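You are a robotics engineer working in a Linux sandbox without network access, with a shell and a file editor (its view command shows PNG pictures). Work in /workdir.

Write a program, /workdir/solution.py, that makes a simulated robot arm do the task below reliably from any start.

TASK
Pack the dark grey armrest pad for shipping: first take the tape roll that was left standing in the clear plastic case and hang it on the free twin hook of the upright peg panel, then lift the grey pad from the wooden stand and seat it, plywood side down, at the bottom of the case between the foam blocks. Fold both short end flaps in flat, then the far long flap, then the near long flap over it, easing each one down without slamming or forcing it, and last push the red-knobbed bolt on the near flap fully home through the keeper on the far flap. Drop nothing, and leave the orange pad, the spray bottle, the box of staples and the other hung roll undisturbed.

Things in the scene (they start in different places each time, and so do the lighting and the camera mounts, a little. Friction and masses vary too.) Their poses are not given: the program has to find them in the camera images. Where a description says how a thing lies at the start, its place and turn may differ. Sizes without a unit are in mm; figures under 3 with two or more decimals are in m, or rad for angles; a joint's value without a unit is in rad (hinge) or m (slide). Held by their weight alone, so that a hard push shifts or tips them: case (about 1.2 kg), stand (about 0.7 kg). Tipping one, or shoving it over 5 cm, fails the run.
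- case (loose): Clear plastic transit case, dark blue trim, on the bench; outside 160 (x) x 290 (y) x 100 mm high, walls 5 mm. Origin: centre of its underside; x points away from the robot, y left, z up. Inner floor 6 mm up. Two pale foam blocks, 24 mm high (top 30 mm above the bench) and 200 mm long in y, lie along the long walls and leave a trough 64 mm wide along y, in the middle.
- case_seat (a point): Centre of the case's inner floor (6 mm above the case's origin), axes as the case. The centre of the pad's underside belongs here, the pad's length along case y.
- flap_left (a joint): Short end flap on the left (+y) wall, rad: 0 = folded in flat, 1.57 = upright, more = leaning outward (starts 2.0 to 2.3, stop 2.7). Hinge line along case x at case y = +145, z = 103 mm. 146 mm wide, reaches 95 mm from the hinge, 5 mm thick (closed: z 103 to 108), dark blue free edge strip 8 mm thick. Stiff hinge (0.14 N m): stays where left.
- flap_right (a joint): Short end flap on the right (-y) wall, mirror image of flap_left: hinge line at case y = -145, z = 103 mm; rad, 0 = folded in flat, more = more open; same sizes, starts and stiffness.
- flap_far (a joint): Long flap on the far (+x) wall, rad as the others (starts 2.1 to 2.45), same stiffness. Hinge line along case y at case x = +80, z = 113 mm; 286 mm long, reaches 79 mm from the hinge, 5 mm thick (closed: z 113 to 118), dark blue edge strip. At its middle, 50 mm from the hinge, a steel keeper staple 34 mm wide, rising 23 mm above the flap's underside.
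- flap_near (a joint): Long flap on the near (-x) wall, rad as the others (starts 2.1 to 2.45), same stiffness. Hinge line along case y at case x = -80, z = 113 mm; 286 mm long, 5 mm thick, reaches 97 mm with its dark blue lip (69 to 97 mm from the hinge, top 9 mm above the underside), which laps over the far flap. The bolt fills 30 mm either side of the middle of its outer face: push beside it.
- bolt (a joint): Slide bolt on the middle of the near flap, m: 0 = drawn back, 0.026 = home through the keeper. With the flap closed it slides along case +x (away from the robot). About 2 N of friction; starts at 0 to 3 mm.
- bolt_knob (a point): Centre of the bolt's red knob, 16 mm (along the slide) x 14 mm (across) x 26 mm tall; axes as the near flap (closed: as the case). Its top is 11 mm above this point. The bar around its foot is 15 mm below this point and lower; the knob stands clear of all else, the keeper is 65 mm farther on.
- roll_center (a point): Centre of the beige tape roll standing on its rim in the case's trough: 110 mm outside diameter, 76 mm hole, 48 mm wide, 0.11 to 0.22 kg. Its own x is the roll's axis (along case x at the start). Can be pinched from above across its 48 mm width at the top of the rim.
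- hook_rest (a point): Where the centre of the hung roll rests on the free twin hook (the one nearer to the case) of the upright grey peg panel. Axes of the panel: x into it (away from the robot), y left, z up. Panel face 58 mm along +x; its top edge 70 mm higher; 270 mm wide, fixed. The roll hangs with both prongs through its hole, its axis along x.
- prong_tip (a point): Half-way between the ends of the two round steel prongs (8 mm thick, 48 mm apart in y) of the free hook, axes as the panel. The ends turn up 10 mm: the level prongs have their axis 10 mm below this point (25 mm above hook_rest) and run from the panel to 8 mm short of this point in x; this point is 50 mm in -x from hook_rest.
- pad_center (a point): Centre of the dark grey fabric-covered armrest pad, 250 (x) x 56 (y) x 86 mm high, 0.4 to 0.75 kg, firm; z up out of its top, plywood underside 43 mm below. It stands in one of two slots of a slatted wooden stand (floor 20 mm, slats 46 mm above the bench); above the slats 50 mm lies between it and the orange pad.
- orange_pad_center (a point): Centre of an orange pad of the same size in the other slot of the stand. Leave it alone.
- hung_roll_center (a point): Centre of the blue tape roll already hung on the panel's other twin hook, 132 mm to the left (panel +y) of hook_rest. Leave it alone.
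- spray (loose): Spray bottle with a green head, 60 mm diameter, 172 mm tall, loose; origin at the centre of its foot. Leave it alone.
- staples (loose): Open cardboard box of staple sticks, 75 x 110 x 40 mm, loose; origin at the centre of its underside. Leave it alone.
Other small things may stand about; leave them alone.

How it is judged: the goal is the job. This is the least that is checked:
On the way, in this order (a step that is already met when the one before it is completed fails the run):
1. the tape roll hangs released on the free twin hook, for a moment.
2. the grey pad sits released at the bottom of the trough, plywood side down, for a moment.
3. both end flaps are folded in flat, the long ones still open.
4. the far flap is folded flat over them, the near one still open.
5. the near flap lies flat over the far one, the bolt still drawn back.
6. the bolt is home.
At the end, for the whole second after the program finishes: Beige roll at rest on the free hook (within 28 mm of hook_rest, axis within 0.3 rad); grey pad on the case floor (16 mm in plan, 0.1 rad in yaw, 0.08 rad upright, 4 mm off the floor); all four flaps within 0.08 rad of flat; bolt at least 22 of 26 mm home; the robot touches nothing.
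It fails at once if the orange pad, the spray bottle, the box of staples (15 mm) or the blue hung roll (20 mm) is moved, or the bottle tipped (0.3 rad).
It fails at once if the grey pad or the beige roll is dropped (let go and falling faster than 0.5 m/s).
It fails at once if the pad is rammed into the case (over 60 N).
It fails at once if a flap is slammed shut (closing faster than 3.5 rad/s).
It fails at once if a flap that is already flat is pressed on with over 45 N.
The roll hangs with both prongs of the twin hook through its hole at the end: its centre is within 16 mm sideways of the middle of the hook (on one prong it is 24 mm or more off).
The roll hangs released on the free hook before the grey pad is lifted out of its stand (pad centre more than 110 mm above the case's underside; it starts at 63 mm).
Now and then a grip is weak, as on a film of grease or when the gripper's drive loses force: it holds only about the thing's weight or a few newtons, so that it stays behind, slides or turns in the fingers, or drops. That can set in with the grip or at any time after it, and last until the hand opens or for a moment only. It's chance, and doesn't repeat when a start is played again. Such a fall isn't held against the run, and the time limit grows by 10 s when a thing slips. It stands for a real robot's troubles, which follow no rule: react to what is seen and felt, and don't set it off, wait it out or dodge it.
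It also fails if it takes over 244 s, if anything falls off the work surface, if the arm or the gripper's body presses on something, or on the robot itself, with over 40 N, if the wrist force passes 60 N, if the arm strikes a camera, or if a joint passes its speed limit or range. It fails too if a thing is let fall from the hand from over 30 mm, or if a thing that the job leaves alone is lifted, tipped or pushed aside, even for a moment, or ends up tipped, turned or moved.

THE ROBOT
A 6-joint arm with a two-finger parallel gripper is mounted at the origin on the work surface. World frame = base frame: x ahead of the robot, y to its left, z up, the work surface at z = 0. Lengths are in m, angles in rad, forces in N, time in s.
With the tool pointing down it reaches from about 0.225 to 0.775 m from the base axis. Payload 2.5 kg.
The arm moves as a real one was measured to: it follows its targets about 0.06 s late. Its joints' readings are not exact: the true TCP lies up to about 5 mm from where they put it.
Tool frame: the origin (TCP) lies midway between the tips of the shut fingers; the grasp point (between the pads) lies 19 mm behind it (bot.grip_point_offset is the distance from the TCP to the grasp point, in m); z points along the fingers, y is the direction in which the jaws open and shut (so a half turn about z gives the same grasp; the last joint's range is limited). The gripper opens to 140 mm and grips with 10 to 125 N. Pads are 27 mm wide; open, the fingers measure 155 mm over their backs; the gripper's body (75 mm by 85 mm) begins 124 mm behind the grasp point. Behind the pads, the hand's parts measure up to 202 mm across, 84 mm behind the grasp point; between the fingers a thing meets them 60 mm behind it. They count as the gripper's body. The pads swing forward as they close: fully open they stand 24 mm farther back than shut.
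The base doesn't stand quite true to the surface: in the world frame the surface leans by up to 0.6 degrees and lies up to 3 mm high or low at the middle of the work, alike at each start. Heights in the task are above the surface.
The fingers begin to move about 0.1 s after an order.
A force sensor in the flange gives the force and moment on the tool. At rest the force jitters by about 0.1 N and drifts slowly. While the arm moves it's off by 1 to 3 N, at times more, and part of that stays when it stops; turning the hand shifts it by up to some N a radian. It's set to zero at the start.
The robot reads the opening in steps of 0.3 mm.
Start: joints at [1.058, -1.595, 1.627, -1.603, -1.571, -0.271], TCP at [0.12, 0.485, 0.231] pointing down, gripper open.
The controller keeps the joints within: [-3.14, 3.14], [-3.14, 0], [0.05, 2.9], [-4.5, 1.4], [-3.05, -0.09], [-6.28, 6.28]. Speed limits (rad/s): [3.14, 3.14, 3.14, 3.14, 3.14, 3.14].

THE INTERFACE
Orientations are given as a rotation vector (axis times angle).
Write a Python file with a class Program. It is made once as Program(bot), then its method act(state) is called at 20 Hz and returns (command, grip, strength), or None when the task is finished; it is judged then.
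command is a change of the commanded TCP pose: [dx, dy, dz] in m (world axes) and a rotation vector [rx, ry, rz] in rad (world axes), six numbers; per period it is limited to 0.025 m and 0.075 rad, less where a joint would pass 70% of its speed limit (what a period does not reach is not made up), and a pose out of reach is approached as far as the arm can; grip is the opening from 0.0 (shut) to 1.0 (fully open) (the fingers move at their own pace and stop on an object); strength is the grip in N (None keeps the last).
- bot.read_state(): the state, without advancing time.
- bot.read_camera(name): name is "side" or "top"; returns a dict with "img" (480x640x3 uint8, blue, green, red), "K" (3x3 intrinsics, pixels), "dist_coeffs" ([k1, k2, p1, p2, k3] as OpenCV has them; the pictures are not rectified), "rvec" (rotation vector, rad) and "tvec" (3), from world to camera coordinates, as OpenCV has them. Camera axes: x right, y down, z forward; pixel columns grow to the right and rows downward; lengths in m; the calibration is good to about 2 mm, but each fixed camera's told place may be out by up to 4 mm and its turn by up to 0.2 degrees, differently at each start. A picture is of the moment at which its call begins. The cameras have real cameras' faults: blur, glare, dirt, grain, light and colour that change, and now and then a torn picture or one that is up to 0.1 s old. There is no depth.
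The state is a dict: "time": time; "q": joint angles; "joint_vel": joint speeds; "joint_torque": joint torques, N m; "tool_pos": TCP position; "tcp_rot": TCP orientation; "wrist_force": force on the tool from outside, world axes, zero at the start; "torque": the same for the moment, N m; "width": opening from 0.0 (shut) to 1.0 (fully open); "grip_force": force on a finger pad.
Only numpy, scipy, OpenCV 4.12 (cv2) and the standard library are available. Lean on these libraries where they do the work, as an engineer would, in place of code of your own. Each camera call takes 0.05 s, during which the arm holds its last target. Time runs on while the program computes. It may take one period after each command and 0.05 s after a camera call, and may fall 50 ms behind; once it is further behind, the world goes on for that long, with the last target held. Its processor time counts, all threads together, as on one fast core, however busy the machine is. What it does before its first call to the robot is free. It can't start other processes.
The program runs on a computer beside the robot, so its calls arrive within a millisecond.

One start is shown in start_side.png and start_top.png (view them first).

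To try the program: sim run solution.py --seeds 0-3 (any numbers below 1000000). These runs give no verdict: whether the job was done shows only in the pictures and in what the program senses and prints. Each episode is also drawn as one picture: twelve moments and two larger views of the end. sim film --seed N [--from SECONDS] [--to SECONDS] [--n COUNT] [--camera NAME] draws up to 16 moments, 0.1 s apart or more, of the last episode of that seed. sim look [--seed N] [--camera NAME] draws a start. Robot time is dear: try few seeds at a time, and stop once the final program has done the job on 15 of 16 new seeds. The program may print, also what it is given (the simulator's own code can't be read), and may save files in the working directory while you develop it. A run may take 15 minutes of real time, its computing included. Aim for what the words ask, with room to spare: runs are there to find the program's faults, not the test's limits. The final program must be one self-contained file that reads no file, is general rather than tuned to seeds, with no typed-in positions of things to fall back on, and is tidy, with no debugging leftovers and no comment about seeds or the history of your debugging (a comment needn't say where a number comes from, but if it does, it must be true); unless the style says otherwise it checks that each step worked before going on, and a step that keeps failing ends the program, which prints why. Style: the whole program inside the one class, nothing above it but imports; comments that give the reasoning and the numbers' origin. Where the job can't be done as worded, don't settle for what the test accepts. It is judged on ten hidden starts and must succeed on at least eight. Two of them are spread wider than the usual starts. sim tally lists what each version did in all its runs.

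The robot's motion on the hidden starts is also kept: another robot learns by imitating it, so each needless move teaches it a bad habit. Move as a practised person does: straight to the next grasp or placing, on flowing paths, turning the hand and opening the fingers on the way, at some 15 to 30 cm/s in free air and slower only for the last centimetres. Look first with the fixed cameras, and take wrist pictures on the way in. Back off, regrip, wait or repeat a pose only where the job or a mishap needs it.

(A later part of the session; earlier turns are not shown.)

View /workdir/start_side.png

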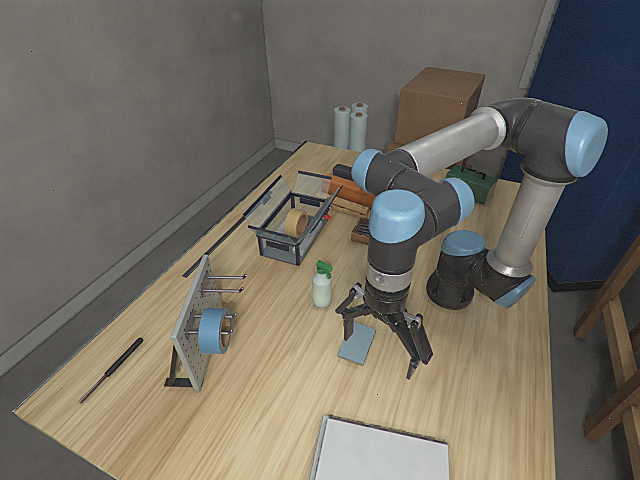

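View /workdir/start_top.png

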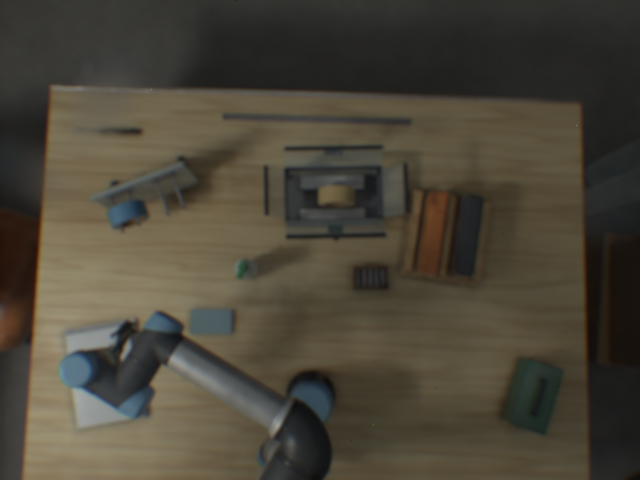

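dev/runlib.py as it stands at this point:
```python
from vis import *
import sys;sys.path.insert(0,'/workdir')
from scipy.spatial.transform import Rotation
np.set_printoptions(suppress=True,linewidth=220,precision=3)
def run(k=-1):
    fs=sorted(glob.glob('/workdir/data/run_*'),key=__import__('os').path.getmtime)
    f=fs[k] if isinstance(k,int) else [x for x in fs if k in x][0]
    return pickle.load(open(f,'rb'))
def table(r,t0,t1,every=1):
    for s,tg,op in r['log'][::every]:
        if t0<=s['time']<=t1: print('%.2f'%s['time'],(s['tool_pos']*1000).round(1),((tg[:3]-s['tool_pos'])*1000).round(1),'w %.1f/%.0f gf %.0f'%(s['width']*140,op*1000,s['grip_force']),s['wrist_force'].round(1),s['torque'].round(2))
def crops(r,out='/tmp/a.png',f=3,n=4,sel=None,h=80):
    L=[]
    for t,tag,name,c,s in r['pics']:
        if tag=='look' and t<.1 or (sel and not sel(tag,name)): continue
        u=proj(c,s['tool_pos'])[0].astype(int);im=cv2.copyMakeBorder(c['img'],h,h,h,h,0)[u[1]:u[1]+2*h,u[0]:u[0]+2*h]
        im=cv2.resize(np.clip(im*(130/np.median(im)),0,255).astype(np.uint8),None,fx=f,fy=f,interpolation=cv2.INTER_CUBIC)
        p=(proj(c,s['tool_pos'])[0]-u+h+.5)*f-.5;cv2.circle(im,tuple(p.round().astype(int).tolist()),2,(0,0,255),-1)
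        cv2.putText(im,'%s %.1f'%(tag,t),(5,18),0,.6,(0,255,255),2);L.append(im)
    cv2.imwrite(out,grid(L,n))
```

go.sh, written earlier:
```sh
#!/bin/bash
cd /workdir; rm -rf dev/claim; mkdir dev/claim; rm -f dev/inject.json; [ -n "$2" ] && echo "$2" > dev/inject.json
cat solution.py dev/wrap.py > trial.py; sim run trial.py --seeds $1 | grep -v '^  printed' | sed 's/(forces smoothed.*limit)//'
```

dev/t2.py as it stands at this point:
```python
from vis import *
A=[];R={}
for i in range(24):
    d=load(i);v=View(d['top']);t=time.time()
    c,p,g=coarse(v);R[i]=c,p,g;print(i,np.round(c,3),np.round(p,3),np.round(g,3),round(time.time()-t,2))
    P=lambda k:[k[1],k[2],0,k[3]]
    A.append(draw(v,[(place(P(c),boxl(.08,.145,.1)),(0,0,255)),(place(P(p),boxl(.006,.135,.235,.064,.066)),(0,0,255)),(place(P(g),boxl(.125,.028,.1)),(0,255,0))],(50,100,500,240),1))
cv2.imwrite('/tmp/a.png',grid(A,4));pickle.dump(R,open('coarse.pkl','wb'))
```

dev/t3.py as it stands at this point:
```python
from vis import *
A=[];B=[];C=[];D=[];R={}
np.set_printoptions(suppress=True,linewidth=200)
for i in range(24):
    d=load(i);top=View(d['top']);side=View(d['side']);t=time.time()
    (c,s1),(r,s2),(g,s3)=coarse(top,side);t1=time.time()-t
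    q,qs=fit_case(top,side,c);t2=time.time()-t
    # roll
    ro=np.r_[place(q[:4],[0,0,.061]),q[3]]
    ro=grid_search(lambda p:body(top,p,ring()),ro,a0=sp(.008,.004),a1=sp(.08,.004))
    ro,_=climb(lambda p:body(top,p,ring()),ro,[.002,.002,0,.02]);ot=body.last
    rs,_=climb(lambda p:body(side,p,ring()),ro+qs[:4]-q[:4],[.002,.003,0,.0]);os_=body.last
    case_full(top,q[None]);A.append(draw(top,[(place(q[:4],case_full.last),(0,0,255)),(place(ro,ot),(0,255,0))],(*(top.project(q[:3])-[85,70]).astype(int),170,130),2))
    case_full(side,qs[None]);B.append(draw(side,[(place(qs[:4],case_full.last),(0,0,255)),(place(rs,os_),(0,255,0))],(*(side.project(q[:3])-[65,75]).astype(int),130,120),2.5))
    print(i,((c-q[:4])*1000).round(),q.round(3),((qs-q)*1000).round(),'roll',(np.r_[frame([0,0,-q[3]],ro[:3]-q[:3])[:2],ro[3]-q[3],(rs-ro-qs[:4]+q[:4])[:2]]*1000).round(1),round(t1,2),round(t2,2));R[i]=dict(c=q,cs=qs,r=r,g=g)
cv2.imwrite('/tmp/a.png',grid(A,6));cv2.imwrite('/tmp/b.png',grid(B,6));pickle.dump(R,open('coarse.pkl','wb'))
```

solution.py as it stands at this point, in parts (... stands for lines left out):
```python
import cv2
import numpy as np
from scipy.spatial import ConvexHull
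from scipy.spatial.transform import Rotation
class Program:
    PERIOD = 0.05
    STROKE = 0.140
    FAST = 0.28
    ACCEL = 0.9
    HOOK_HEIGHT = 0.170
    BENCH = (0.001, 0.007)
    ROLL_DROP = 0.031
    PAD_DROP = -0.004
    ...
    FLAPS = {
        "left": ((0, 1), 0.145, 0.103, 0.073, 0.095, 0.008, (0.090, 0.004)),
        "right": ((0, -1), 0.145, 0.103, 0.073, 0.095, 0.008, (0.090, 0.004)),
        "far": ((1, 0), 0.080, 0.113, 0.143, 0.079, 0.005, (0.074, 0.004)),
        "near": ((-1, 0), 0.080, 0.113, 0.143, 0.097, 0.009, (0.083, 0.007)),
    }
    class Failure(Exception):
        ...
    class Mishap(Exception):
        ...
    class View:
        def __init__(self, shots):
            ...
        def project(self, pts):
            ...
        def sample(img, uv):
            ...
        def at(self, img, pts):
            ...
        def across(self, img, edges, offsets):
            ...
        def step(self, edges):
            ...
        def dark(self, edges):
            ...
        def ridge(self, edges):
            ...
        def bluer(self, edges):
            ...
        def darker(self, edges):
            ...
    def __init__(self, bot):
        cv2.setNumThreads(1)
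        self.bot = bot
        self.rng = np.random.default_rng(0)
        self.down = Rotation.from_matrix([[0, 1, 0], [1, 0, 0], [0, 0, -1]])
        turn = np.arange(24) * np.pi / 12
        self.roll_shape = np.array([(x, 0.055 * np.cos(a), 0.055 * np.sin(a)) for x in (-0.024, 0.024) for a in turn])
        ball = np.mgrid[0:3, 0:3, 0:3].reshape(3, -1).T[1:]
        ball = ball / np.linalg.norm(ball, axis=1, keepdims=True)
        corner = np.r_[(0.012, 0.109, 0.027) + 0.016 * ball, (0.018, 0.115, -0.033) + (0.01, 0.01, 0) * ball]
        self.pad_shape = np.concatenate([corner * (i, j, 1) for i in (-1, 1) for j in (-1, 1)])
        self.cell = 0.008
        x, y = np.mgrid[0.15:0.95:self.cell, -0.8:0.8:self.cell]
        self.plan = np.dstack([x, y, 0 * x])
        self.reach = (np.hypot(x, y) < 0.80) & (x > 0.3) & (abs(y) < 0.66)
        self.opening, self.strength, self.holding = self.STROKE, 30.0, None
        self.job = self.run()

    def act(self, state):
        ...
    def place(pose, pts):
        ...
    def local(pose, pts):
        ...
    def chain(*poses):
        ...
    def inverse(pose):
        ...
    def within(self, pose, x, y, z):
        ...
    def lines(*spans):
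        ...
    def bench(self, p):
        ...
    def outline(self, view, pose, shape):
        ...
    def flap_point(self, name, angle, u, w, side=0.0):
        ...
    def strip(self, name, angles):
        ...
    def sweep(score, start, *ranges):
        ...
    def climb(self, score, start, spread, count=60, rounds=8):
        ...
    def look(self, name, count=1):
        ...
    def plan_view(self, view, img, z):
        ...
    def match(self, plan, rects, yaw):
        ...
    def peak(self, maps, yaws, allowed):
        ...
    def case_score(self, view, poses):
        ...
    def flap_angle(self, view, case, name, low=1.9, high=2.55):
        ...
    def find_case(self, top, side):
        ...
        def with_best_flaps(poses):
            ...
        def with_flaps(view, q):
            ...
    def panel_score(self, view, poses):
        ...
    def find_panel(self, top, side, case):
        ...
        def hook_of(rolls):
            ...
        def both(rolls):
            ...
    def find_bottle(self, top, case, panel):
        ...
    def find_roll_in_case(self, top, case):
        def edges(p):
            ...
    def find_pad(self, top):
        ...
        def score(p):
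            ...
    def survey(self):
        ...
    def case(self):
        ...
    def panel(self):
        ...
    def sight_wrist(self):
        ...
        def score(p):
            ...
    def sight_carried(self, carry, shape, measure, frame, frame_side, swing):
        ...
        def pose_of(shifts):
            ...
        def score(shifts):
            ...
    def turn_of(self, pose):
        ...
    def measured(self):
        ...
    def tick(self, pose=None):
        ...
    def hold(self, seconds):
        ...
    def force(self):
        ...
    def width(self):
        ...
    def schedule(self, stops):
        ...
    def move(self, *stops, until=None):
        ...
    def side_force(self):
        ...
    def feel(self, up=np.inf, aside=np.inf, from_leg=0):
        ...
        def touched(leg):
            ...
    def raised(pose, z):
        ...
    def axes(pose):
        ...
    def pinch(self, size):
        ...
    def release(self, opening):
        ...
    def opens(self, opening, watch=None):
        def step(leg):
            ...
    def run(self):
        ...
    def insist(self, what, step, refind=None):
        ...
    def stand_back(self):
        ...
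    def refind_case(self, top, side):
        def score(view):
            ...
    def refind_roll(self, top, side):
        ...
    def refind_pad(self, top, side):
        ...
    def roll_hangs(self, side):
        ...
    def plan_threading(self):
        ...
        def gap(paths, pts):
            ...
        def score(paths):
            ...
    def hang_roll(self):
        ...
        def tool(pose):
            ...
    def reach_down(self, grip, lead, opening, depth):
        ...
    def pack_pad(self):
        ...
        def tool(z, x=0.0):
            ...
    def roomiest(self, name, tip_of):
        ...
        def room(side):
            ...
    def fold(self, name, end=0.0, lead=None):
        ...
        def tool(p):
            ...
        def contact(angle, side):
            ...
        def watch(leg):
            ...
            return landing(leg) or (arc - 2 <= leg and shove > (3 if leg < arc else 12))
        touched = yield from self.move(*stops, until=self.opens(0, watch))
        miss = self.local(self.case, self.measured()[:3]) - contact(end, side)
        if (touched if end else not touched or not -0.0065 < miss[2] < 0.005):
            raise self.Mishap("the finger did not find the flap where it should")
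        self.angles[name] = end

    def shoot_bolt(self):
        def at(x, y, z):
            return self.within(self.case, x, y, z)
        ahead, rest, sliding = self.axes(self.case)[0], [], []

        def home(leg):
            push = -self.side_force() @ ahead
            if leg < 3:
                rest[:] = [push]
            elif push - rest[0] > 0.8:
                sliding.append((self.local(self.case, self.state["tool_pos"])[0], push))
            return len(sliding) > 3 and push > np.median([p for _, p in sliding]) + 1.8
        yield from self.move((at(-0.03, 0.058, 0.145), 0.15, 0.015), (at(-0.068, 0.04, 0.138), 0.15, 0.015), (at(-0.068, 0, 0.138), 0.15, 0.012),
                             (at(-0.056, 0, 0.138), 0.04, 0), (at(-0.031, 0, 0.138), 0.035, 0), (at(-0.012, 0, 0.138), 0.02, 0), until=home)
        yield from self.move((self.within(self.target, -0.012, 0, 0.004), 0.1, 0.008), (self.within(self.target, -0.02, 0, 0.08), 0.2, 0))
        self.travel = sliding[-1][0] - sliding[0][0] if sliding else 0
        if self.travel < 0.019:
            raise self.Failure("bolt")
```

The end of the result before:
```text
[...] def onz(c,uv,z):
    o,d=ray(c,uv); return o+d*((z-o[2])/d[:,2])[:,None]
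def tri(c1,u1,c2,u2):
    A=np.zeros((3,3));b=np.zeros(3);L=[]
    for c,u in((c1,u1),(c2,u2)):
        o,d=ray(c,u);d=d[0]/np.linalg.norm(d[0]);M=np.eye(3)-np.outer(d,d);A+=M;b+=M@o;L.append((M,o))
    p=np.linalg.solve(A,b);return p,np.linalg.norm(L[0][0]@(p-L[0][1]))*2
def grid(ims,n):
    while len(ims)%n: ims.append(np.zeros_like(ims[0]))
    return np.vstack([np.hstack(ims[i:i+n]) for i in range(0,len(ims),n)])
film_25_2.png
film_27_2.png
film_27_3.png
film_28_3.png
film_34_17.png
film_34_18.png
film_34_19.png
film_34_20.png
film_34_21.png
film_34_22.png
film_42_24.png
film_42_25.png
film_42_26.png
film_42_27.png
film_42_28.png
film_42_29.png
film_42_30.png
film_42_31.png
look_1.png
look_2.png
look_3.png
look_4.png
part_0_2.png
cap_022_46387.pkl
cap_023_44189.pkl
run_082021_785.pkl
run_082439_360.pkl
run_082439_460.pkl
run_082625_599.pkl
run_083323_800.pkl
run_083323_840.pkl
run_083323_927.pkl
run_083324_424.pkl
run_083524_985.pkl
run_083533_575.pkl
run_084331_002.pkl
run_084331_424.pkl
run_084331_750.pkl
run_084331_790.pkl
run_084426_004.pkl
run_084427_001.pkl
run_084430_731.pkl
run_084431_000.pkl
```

```bash
cd /workdir/dev && cat > t20.py <<'E'
from runlib import *
ids=['084331_790','084331_002','084331_750','084331_424','084426_004','084427_001','084430_731','084431_000']
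L=[]
for k in ids:
    r=run(k)
    for n in ('top','side'):
        c=[p for p in r['pics'] if p[2]==n][-1][3]
        im=c['img'].copy(); im=np.clip(im*(130/np.median(im)),0,255).astype(np.uint8); cv2.putText(im,k,(5,18),0,.6,(0,255,255),2); L.append(im)
cv2.imwrite('/tmp/a.png',grid(L[:8],2)); cv2.imwrite('/tmp/b.png',grid(L[8:],2))
E
python3 t20.py
```

View /tmp/a.png

View /tmp/b.png

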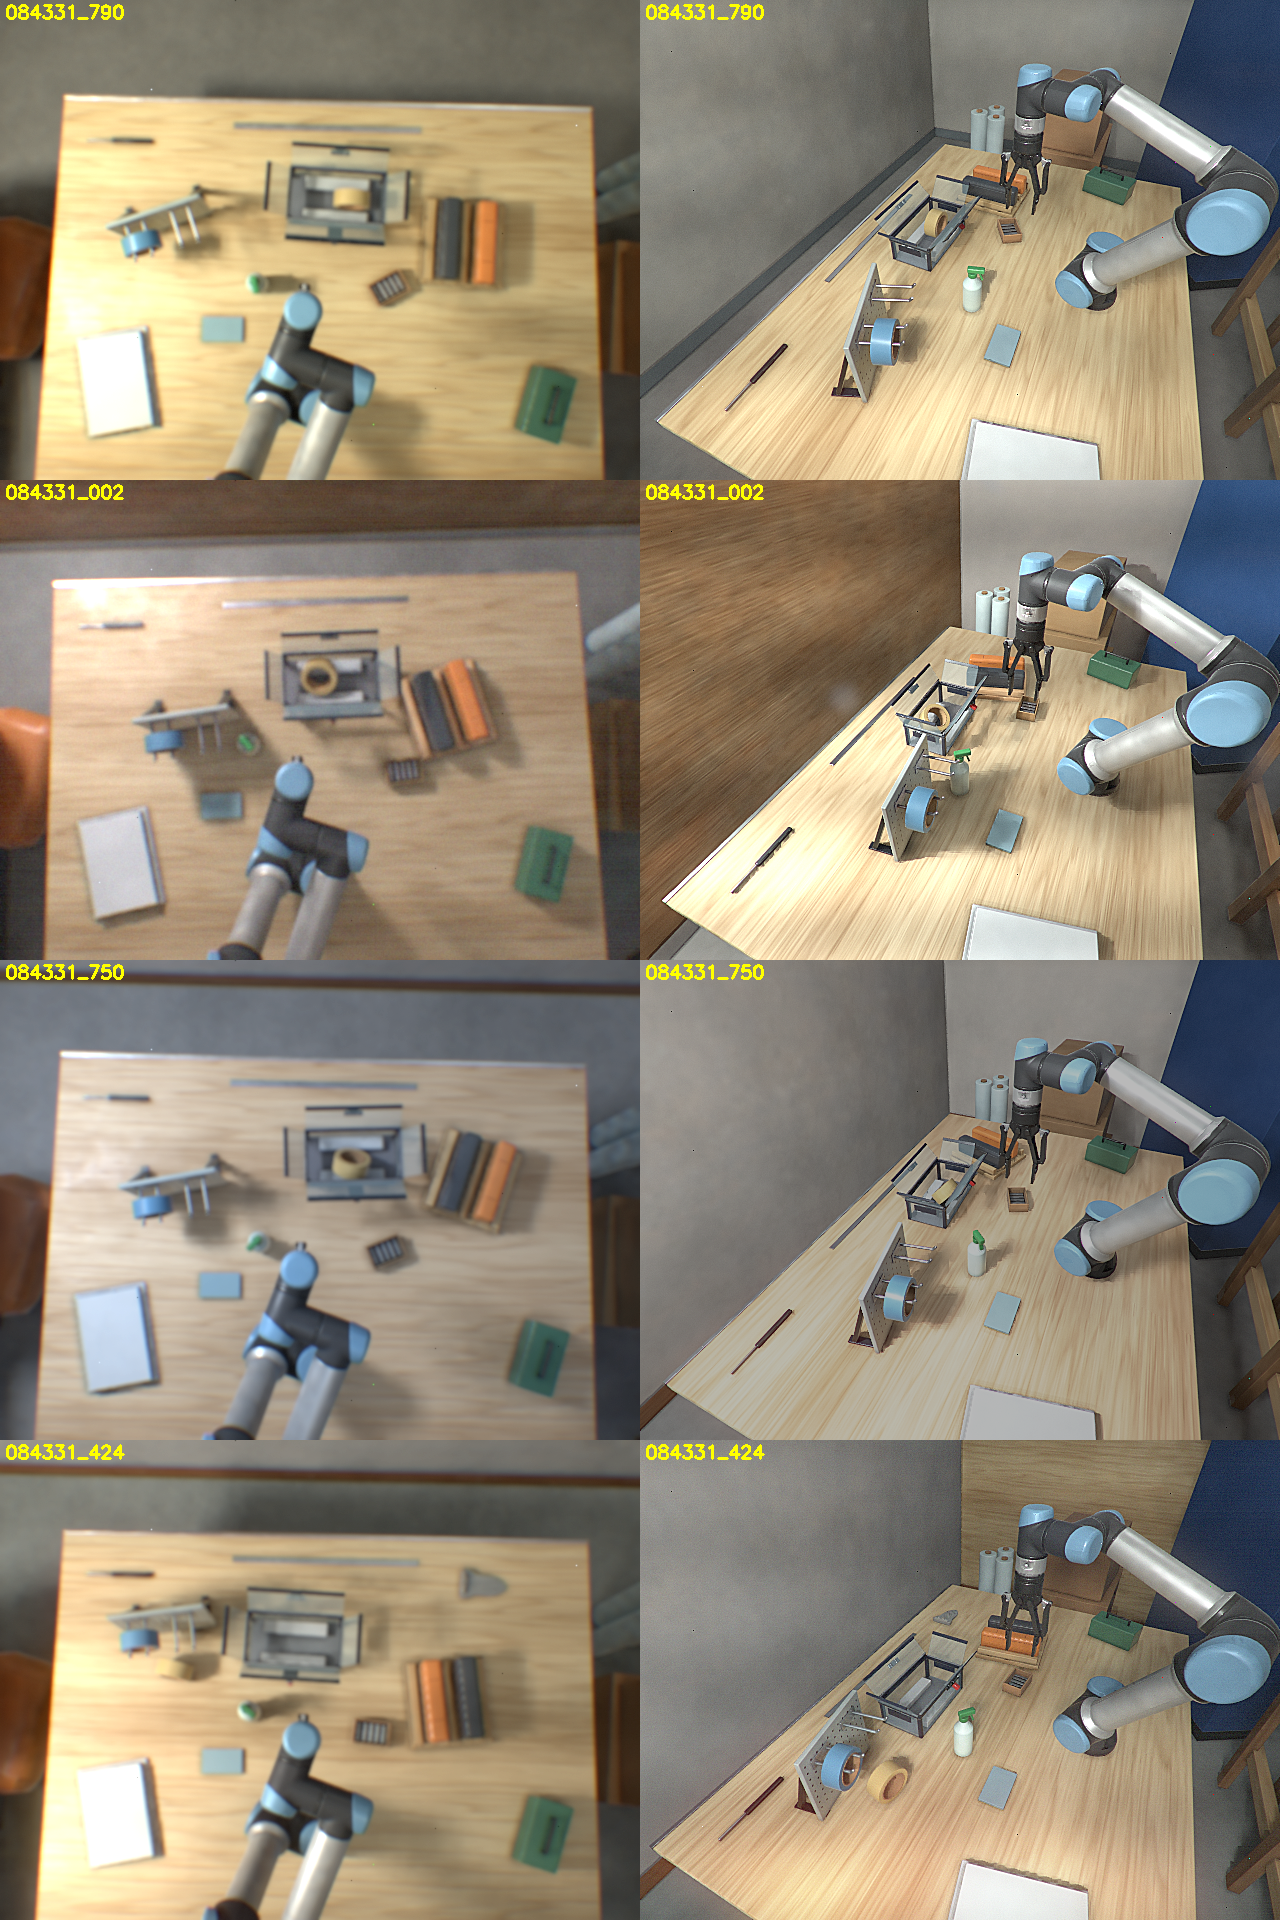

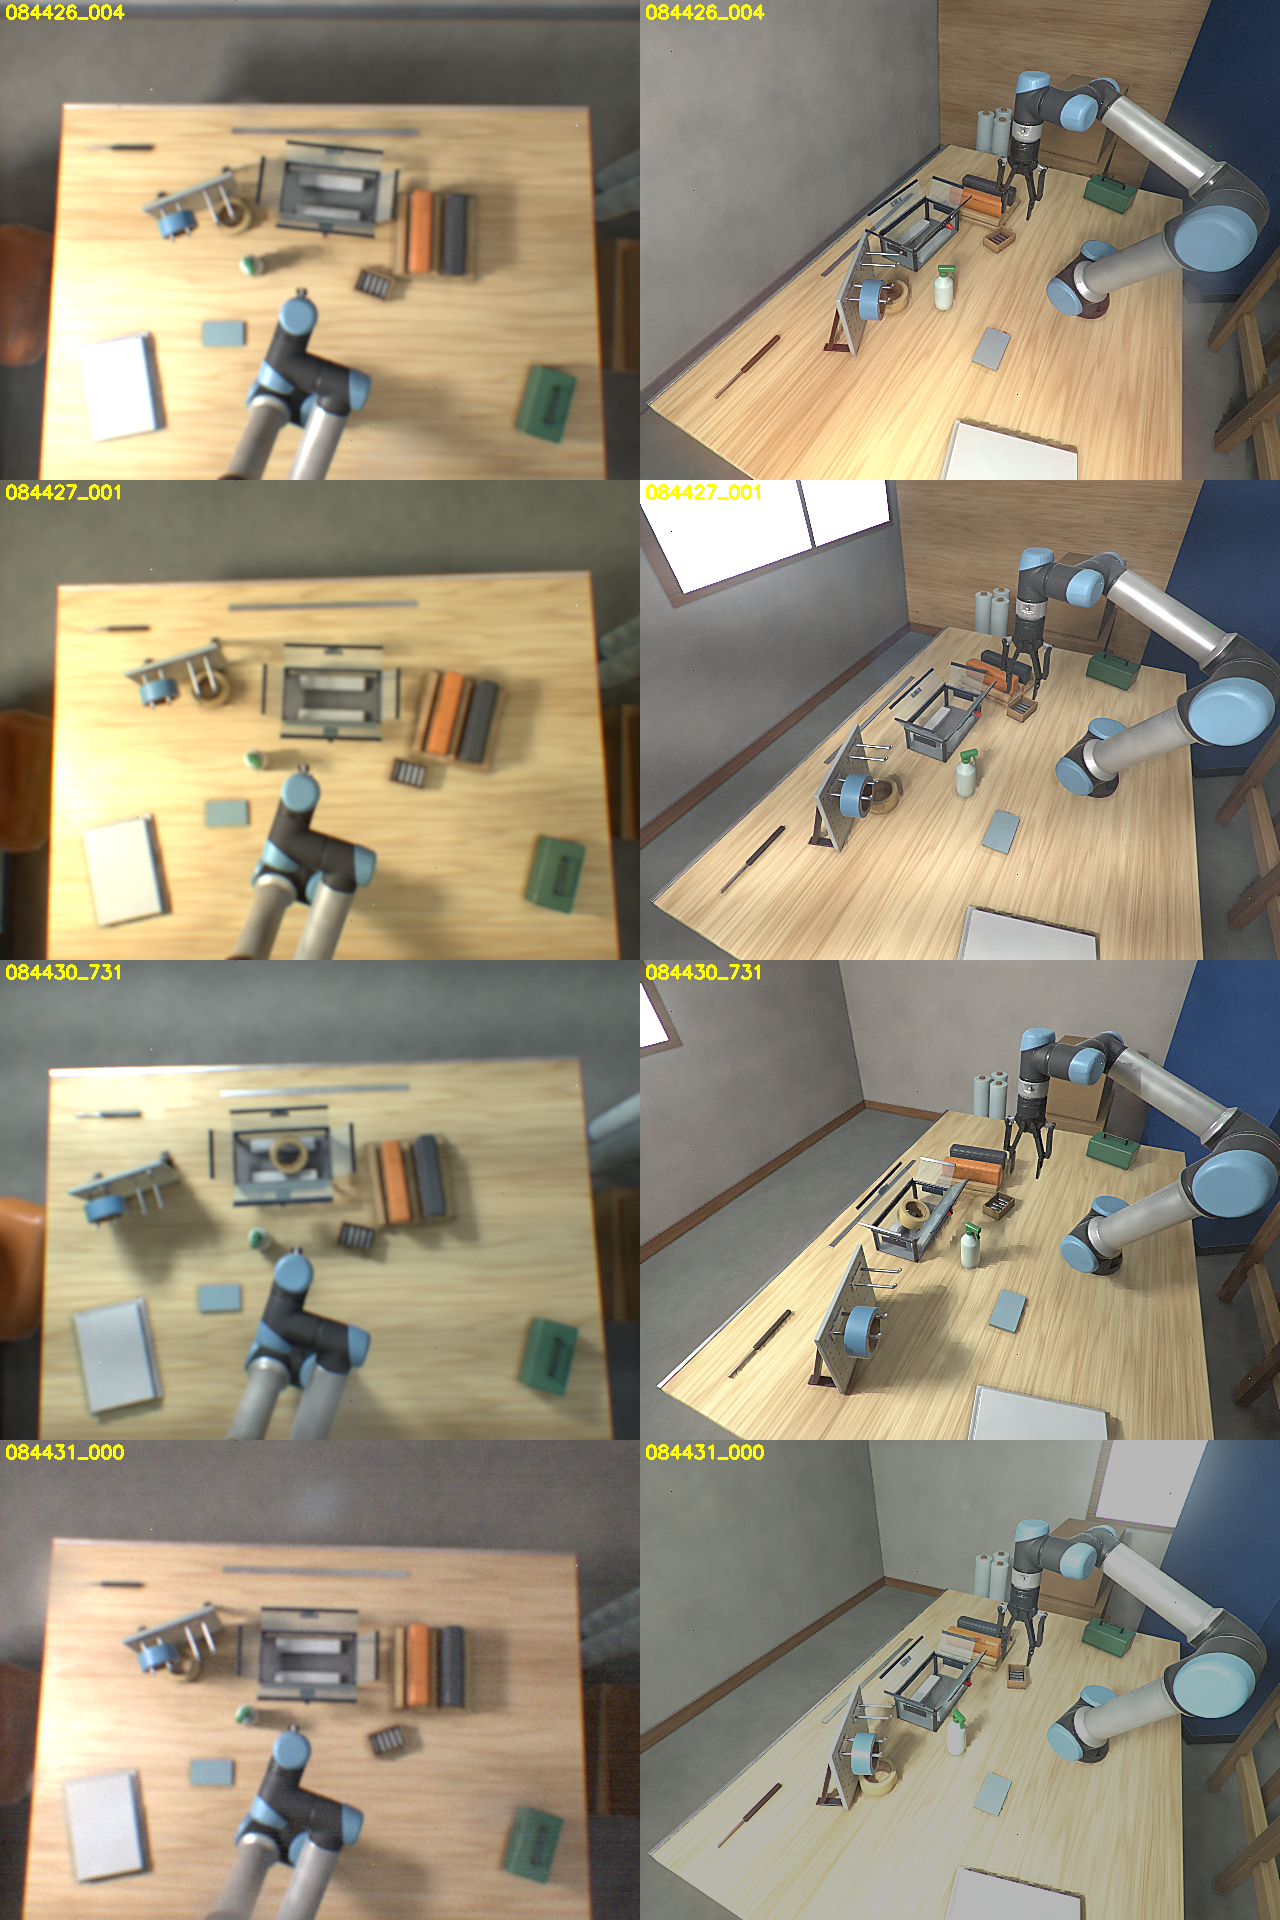

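```bash
cd /workdir/dev && cat > t21.py <<'E'
from runlib import *
for k in ['083323_800','083323_840','083323_927','083324_424','083524_985','083533_575']:
    r=run(k); print(k,r['log'][-1][0]['time'],len(r['log']))
    T=r['log'][-1][0]['time']
    if 10<T<20:
        table(r,T-2.2,T)
E
python3 t21.py
```

```bash
cd /workdir && python3 - <<'E'
s=open('solution.py').read()
i=s.index("    def shoot_bolt(self):")
s=s[:i]+'''    def shoot_bolt(self):
        if self.knob_met:
            self.angles["near"] = 0.2
            yield from self.fold("near")

        def at(x, y, z):
            return self.within(self.case, x, y, z)
        ahead, rest, drag = self.axes(self.case)[0], [], []

        def home(leg):
            push = -self.side_force() @ ahead
            if leg < 3:
                rest[:] = [push]
            elif push - rest[0] > 0.8:
                drag.append(push)
                self.knob_met.append(self.local(self.case, self.state["tool_pos"])[0])
            return len(drag) > 3 and push > np.median(drag) + 1.8
        side = self.local(self.case, self.target[:3])[1]
        stopped = yield from self.move(
            (at(-0.03, side, 0.145), 0.15, 0.015), (at(-0.068, 0.7 * side, 0.138), 0.15, 0.015), (at(-0.068, 0, 0.138), 0.15, 0.012),
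            (at(-0.056, 0, 0.138), 0.04, 0), (at(-0.031, 0, 0.138), 0.035, 0), (at(-0.012, 0, 0.138), 0.02, 0), until=home)
        yield from self.move((self.within(self.target, -0.012, 0, 0.004), 0.1, 0.008), (self.within(self.target, -0.02, 0, 0.08), 0.2, 0))
        if not drag:
            raise self.Failure("the finger did not meet the bolt's knob")
        if not stopped or np.ptp(self.knob_met) < 0.020:
            raise self.Mishap("it stopped short of home")
'''
s=s.replace("        self.job = self.run()","        self.knob_met = []\n        self.job = self.run()")
open('solution.py','w').write(s)
E
dev/go.sh 2,18,21,22 2>&1 | tail -120
```

```text
083323_800 42.3333 815
083323_840 27.6083 527
083323_927 21.3083 405
083324_424 41.3833 796
083524_985 41.3167 795
083533_575 41.3083 796
```

```text
seed 2: ran (44.21 s, 0.16 s of it while the program computed)
  peaks : {'wrist_N': 24.24, 'joint_speed': 0.42}
    0.0 084725_140 case (0.567 -0.098 -0.10) panel (0.402 0.427 0.15) pad (0.524 -0.350 1.61) ang ['2.19', '2.22', '2.23', '2.41']
    4.8 pinch shift -6.8
    4.8 cap [-0.4  1.6] -> [4.7 3.6]
    8.1 carry [  0.   -2.5 -31. ] seen [-2.7 -1.3  1.3  0. ]
    10.1 release roll [ -0.4   3.8 199.3] [-1.9 -0.5  5. ]
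    15.0 flap right [  -0.  -178.7  178.4] shove 2.5
    18.9 pinch shift -3.6
    18.9 cap [5.9 3.5] -> [5.6 4.1]
    22.1 carry [ 0.  -0.3  4. ] seen [ 2.  -1.8  0.9 -5.8]
    24.1 release pad [-0.2  0.3 44.3] [-7.8  2.5 14.5]
    27.9 flap right [  0.3 -89.2 107.7] shove 4.0
    32.2 flap left [  0.3  89.2 107.7] shove 3.7
    35.6 flap far [ 33.9  58.  118.1] shove 6.6
    39.8 flap near [-15.8  57.9 121.3] shove 8.6
    42.8 bolt from -47.6 to -23.3 force 3.0 max 11.8
    Packed.
seed 18: ran (41.13 s, 0.18 s of it while the program computed)
  peaks : {'wrist_N': 24.53, 'joint_speed': 0.37}
    0.0 084725_757 case (0.619 -0.038 -0.10) panel (0.491 0.287 0.32) pad (0.558 -0.439 1.58) ang ['1.98', '2.02', '2.31', '2.14']
    0.0 tipped [[240.2 216.8 199.9 195.8 194.4]
     [510.1 516.9 366.1 174.1   0. ]]
    4.8 pinch shift 1.6
    4.8 cap [0.5 2.4] -> [1. 5.]
    7.5 carry [  0.   -2.7 -31. ] seen [-0.5 -1.6 -0.6  0. ]
    10.2 release roll [ -2.5   4.9 202.3] [-2.   4.5  3.7]
    15.7 pinch shift -3.6
    15.7 cap [-0.1  5.2] -> [0.3 7.2]
    19.3 carry [0.  0.4 4. ] seen [ 0.1 -3.1 -0.5  8.4]
    21.3 release pad [-0.1 -0.4 43.3] [-1.7  1.4  7. ]
    25.5 flap right [  0.2 -89.2 108.1] shove 3.8
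    29.5 flap left [  0.3  89.2 108.2] shove 4.4
    33.0 flap far [ 33.9  58.  118.5] shove 9.6
    36.8 flap near [-15.8  58.  121.8] shove 10.8
    39.7 bolt from -51.1 to -25.1 force 3.0 max 12.2
    Packed.
seed 21: ran (41.67 s, 0.22 s of it while the program computed)
  peaks : {'wrist_N': 22.46, 'joint_speed': 0.36}
    0.0 084725_821 case (0.621 -0.109 -0.10) panel (0.436 0.297 0.30) pad (0.376 -0.459 1.16) ang ['2.05', '2.14', '2.16', '2.10']
    0.0 tipped [[255.  237.  219.5 208.  193.4]
     [431.1 551.4 487.7  70.9   0. ]]
    5.0 pinch shift 1.6
    5.0 cap [5.1 5. ] -> [3.9 8.1]
    7.8 carry [  0.  -3. -31.] seen [ 1.3  0.3 -0.4  0. ]
    11.0 release roll [ -4.3   2.7 200.5] [-6.1 -2.4 14.4]
    16.6 pinch shift -5.4
    16.6 cap [3.9 8.1] -> [4.5 8.9]
    20.0 carry [0.  0.2 4. ] seen [  2.5  -2.    1.  -23.7]
    21.9 release pad [-0.3 -0.2 45.9] [-7.5  2.7 12.8]
    26.3 flap right [  0.3 -89.1 108.6] shove 5.3
    30.4 flap left [  0.3  89.1 108.7] shove 3.9
    33.7 flap far [ 33.9  58.  119. ] shove 5.2
    37.4 flap near [-15.9  57.9 122.4] shove 7.2
    40.3 bolt from -50.9 to -25.0 force 3.1 max 11.0
    Packed.
seed 22: ran (21.41 s, 0.16 s of it while the program computed)
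  peaks : {'wrist_N': 9.76, 'joint_speed': 0.38}
    0.0 084725_710 case (0.555 -0.102 0.03) panel (0.418 0.323 0.12) pad (0.490 -0.476 1.37) ang ['1.96', '2.09', '2.27', '2.33']
    4.7 pinch shift 1.6
    4.7 cap [0.7 5.3] -> [-3.   2.5]
    7.6 carry [  0.    2.6 -31. ] seen [-0.7 -1.7 -1.2  0. ]
    9.6 release roll [ -2.4  -0.8 200.7] [-1.8 -0.3  4.6]
    15.4 pinch shift -3.6
    15.4 cap [-1.8  2.6] -> [-1.9  2.6]
    seating the pad: it slipped out of the fingers
    16.0 release pad [ -79.1 -380.9  154.8] [ 0.1  0.  -0.7]
    19.8 case moved [-0.6 -6.2 -0.5] ['2.04', '2.01', '2.28', '2.31']
    Stopped: todo
seed 2 drawn, picture: /workdir/pics/film_46_2.png
seed 18 drawn, picture: /workdir/pics/film_46_18.png
seed 21 drawn, picture: /workdir/pics/film_46_21.png
seed 22 drawn, picture: /workdir/pics/film_46_22.png
4 run
```

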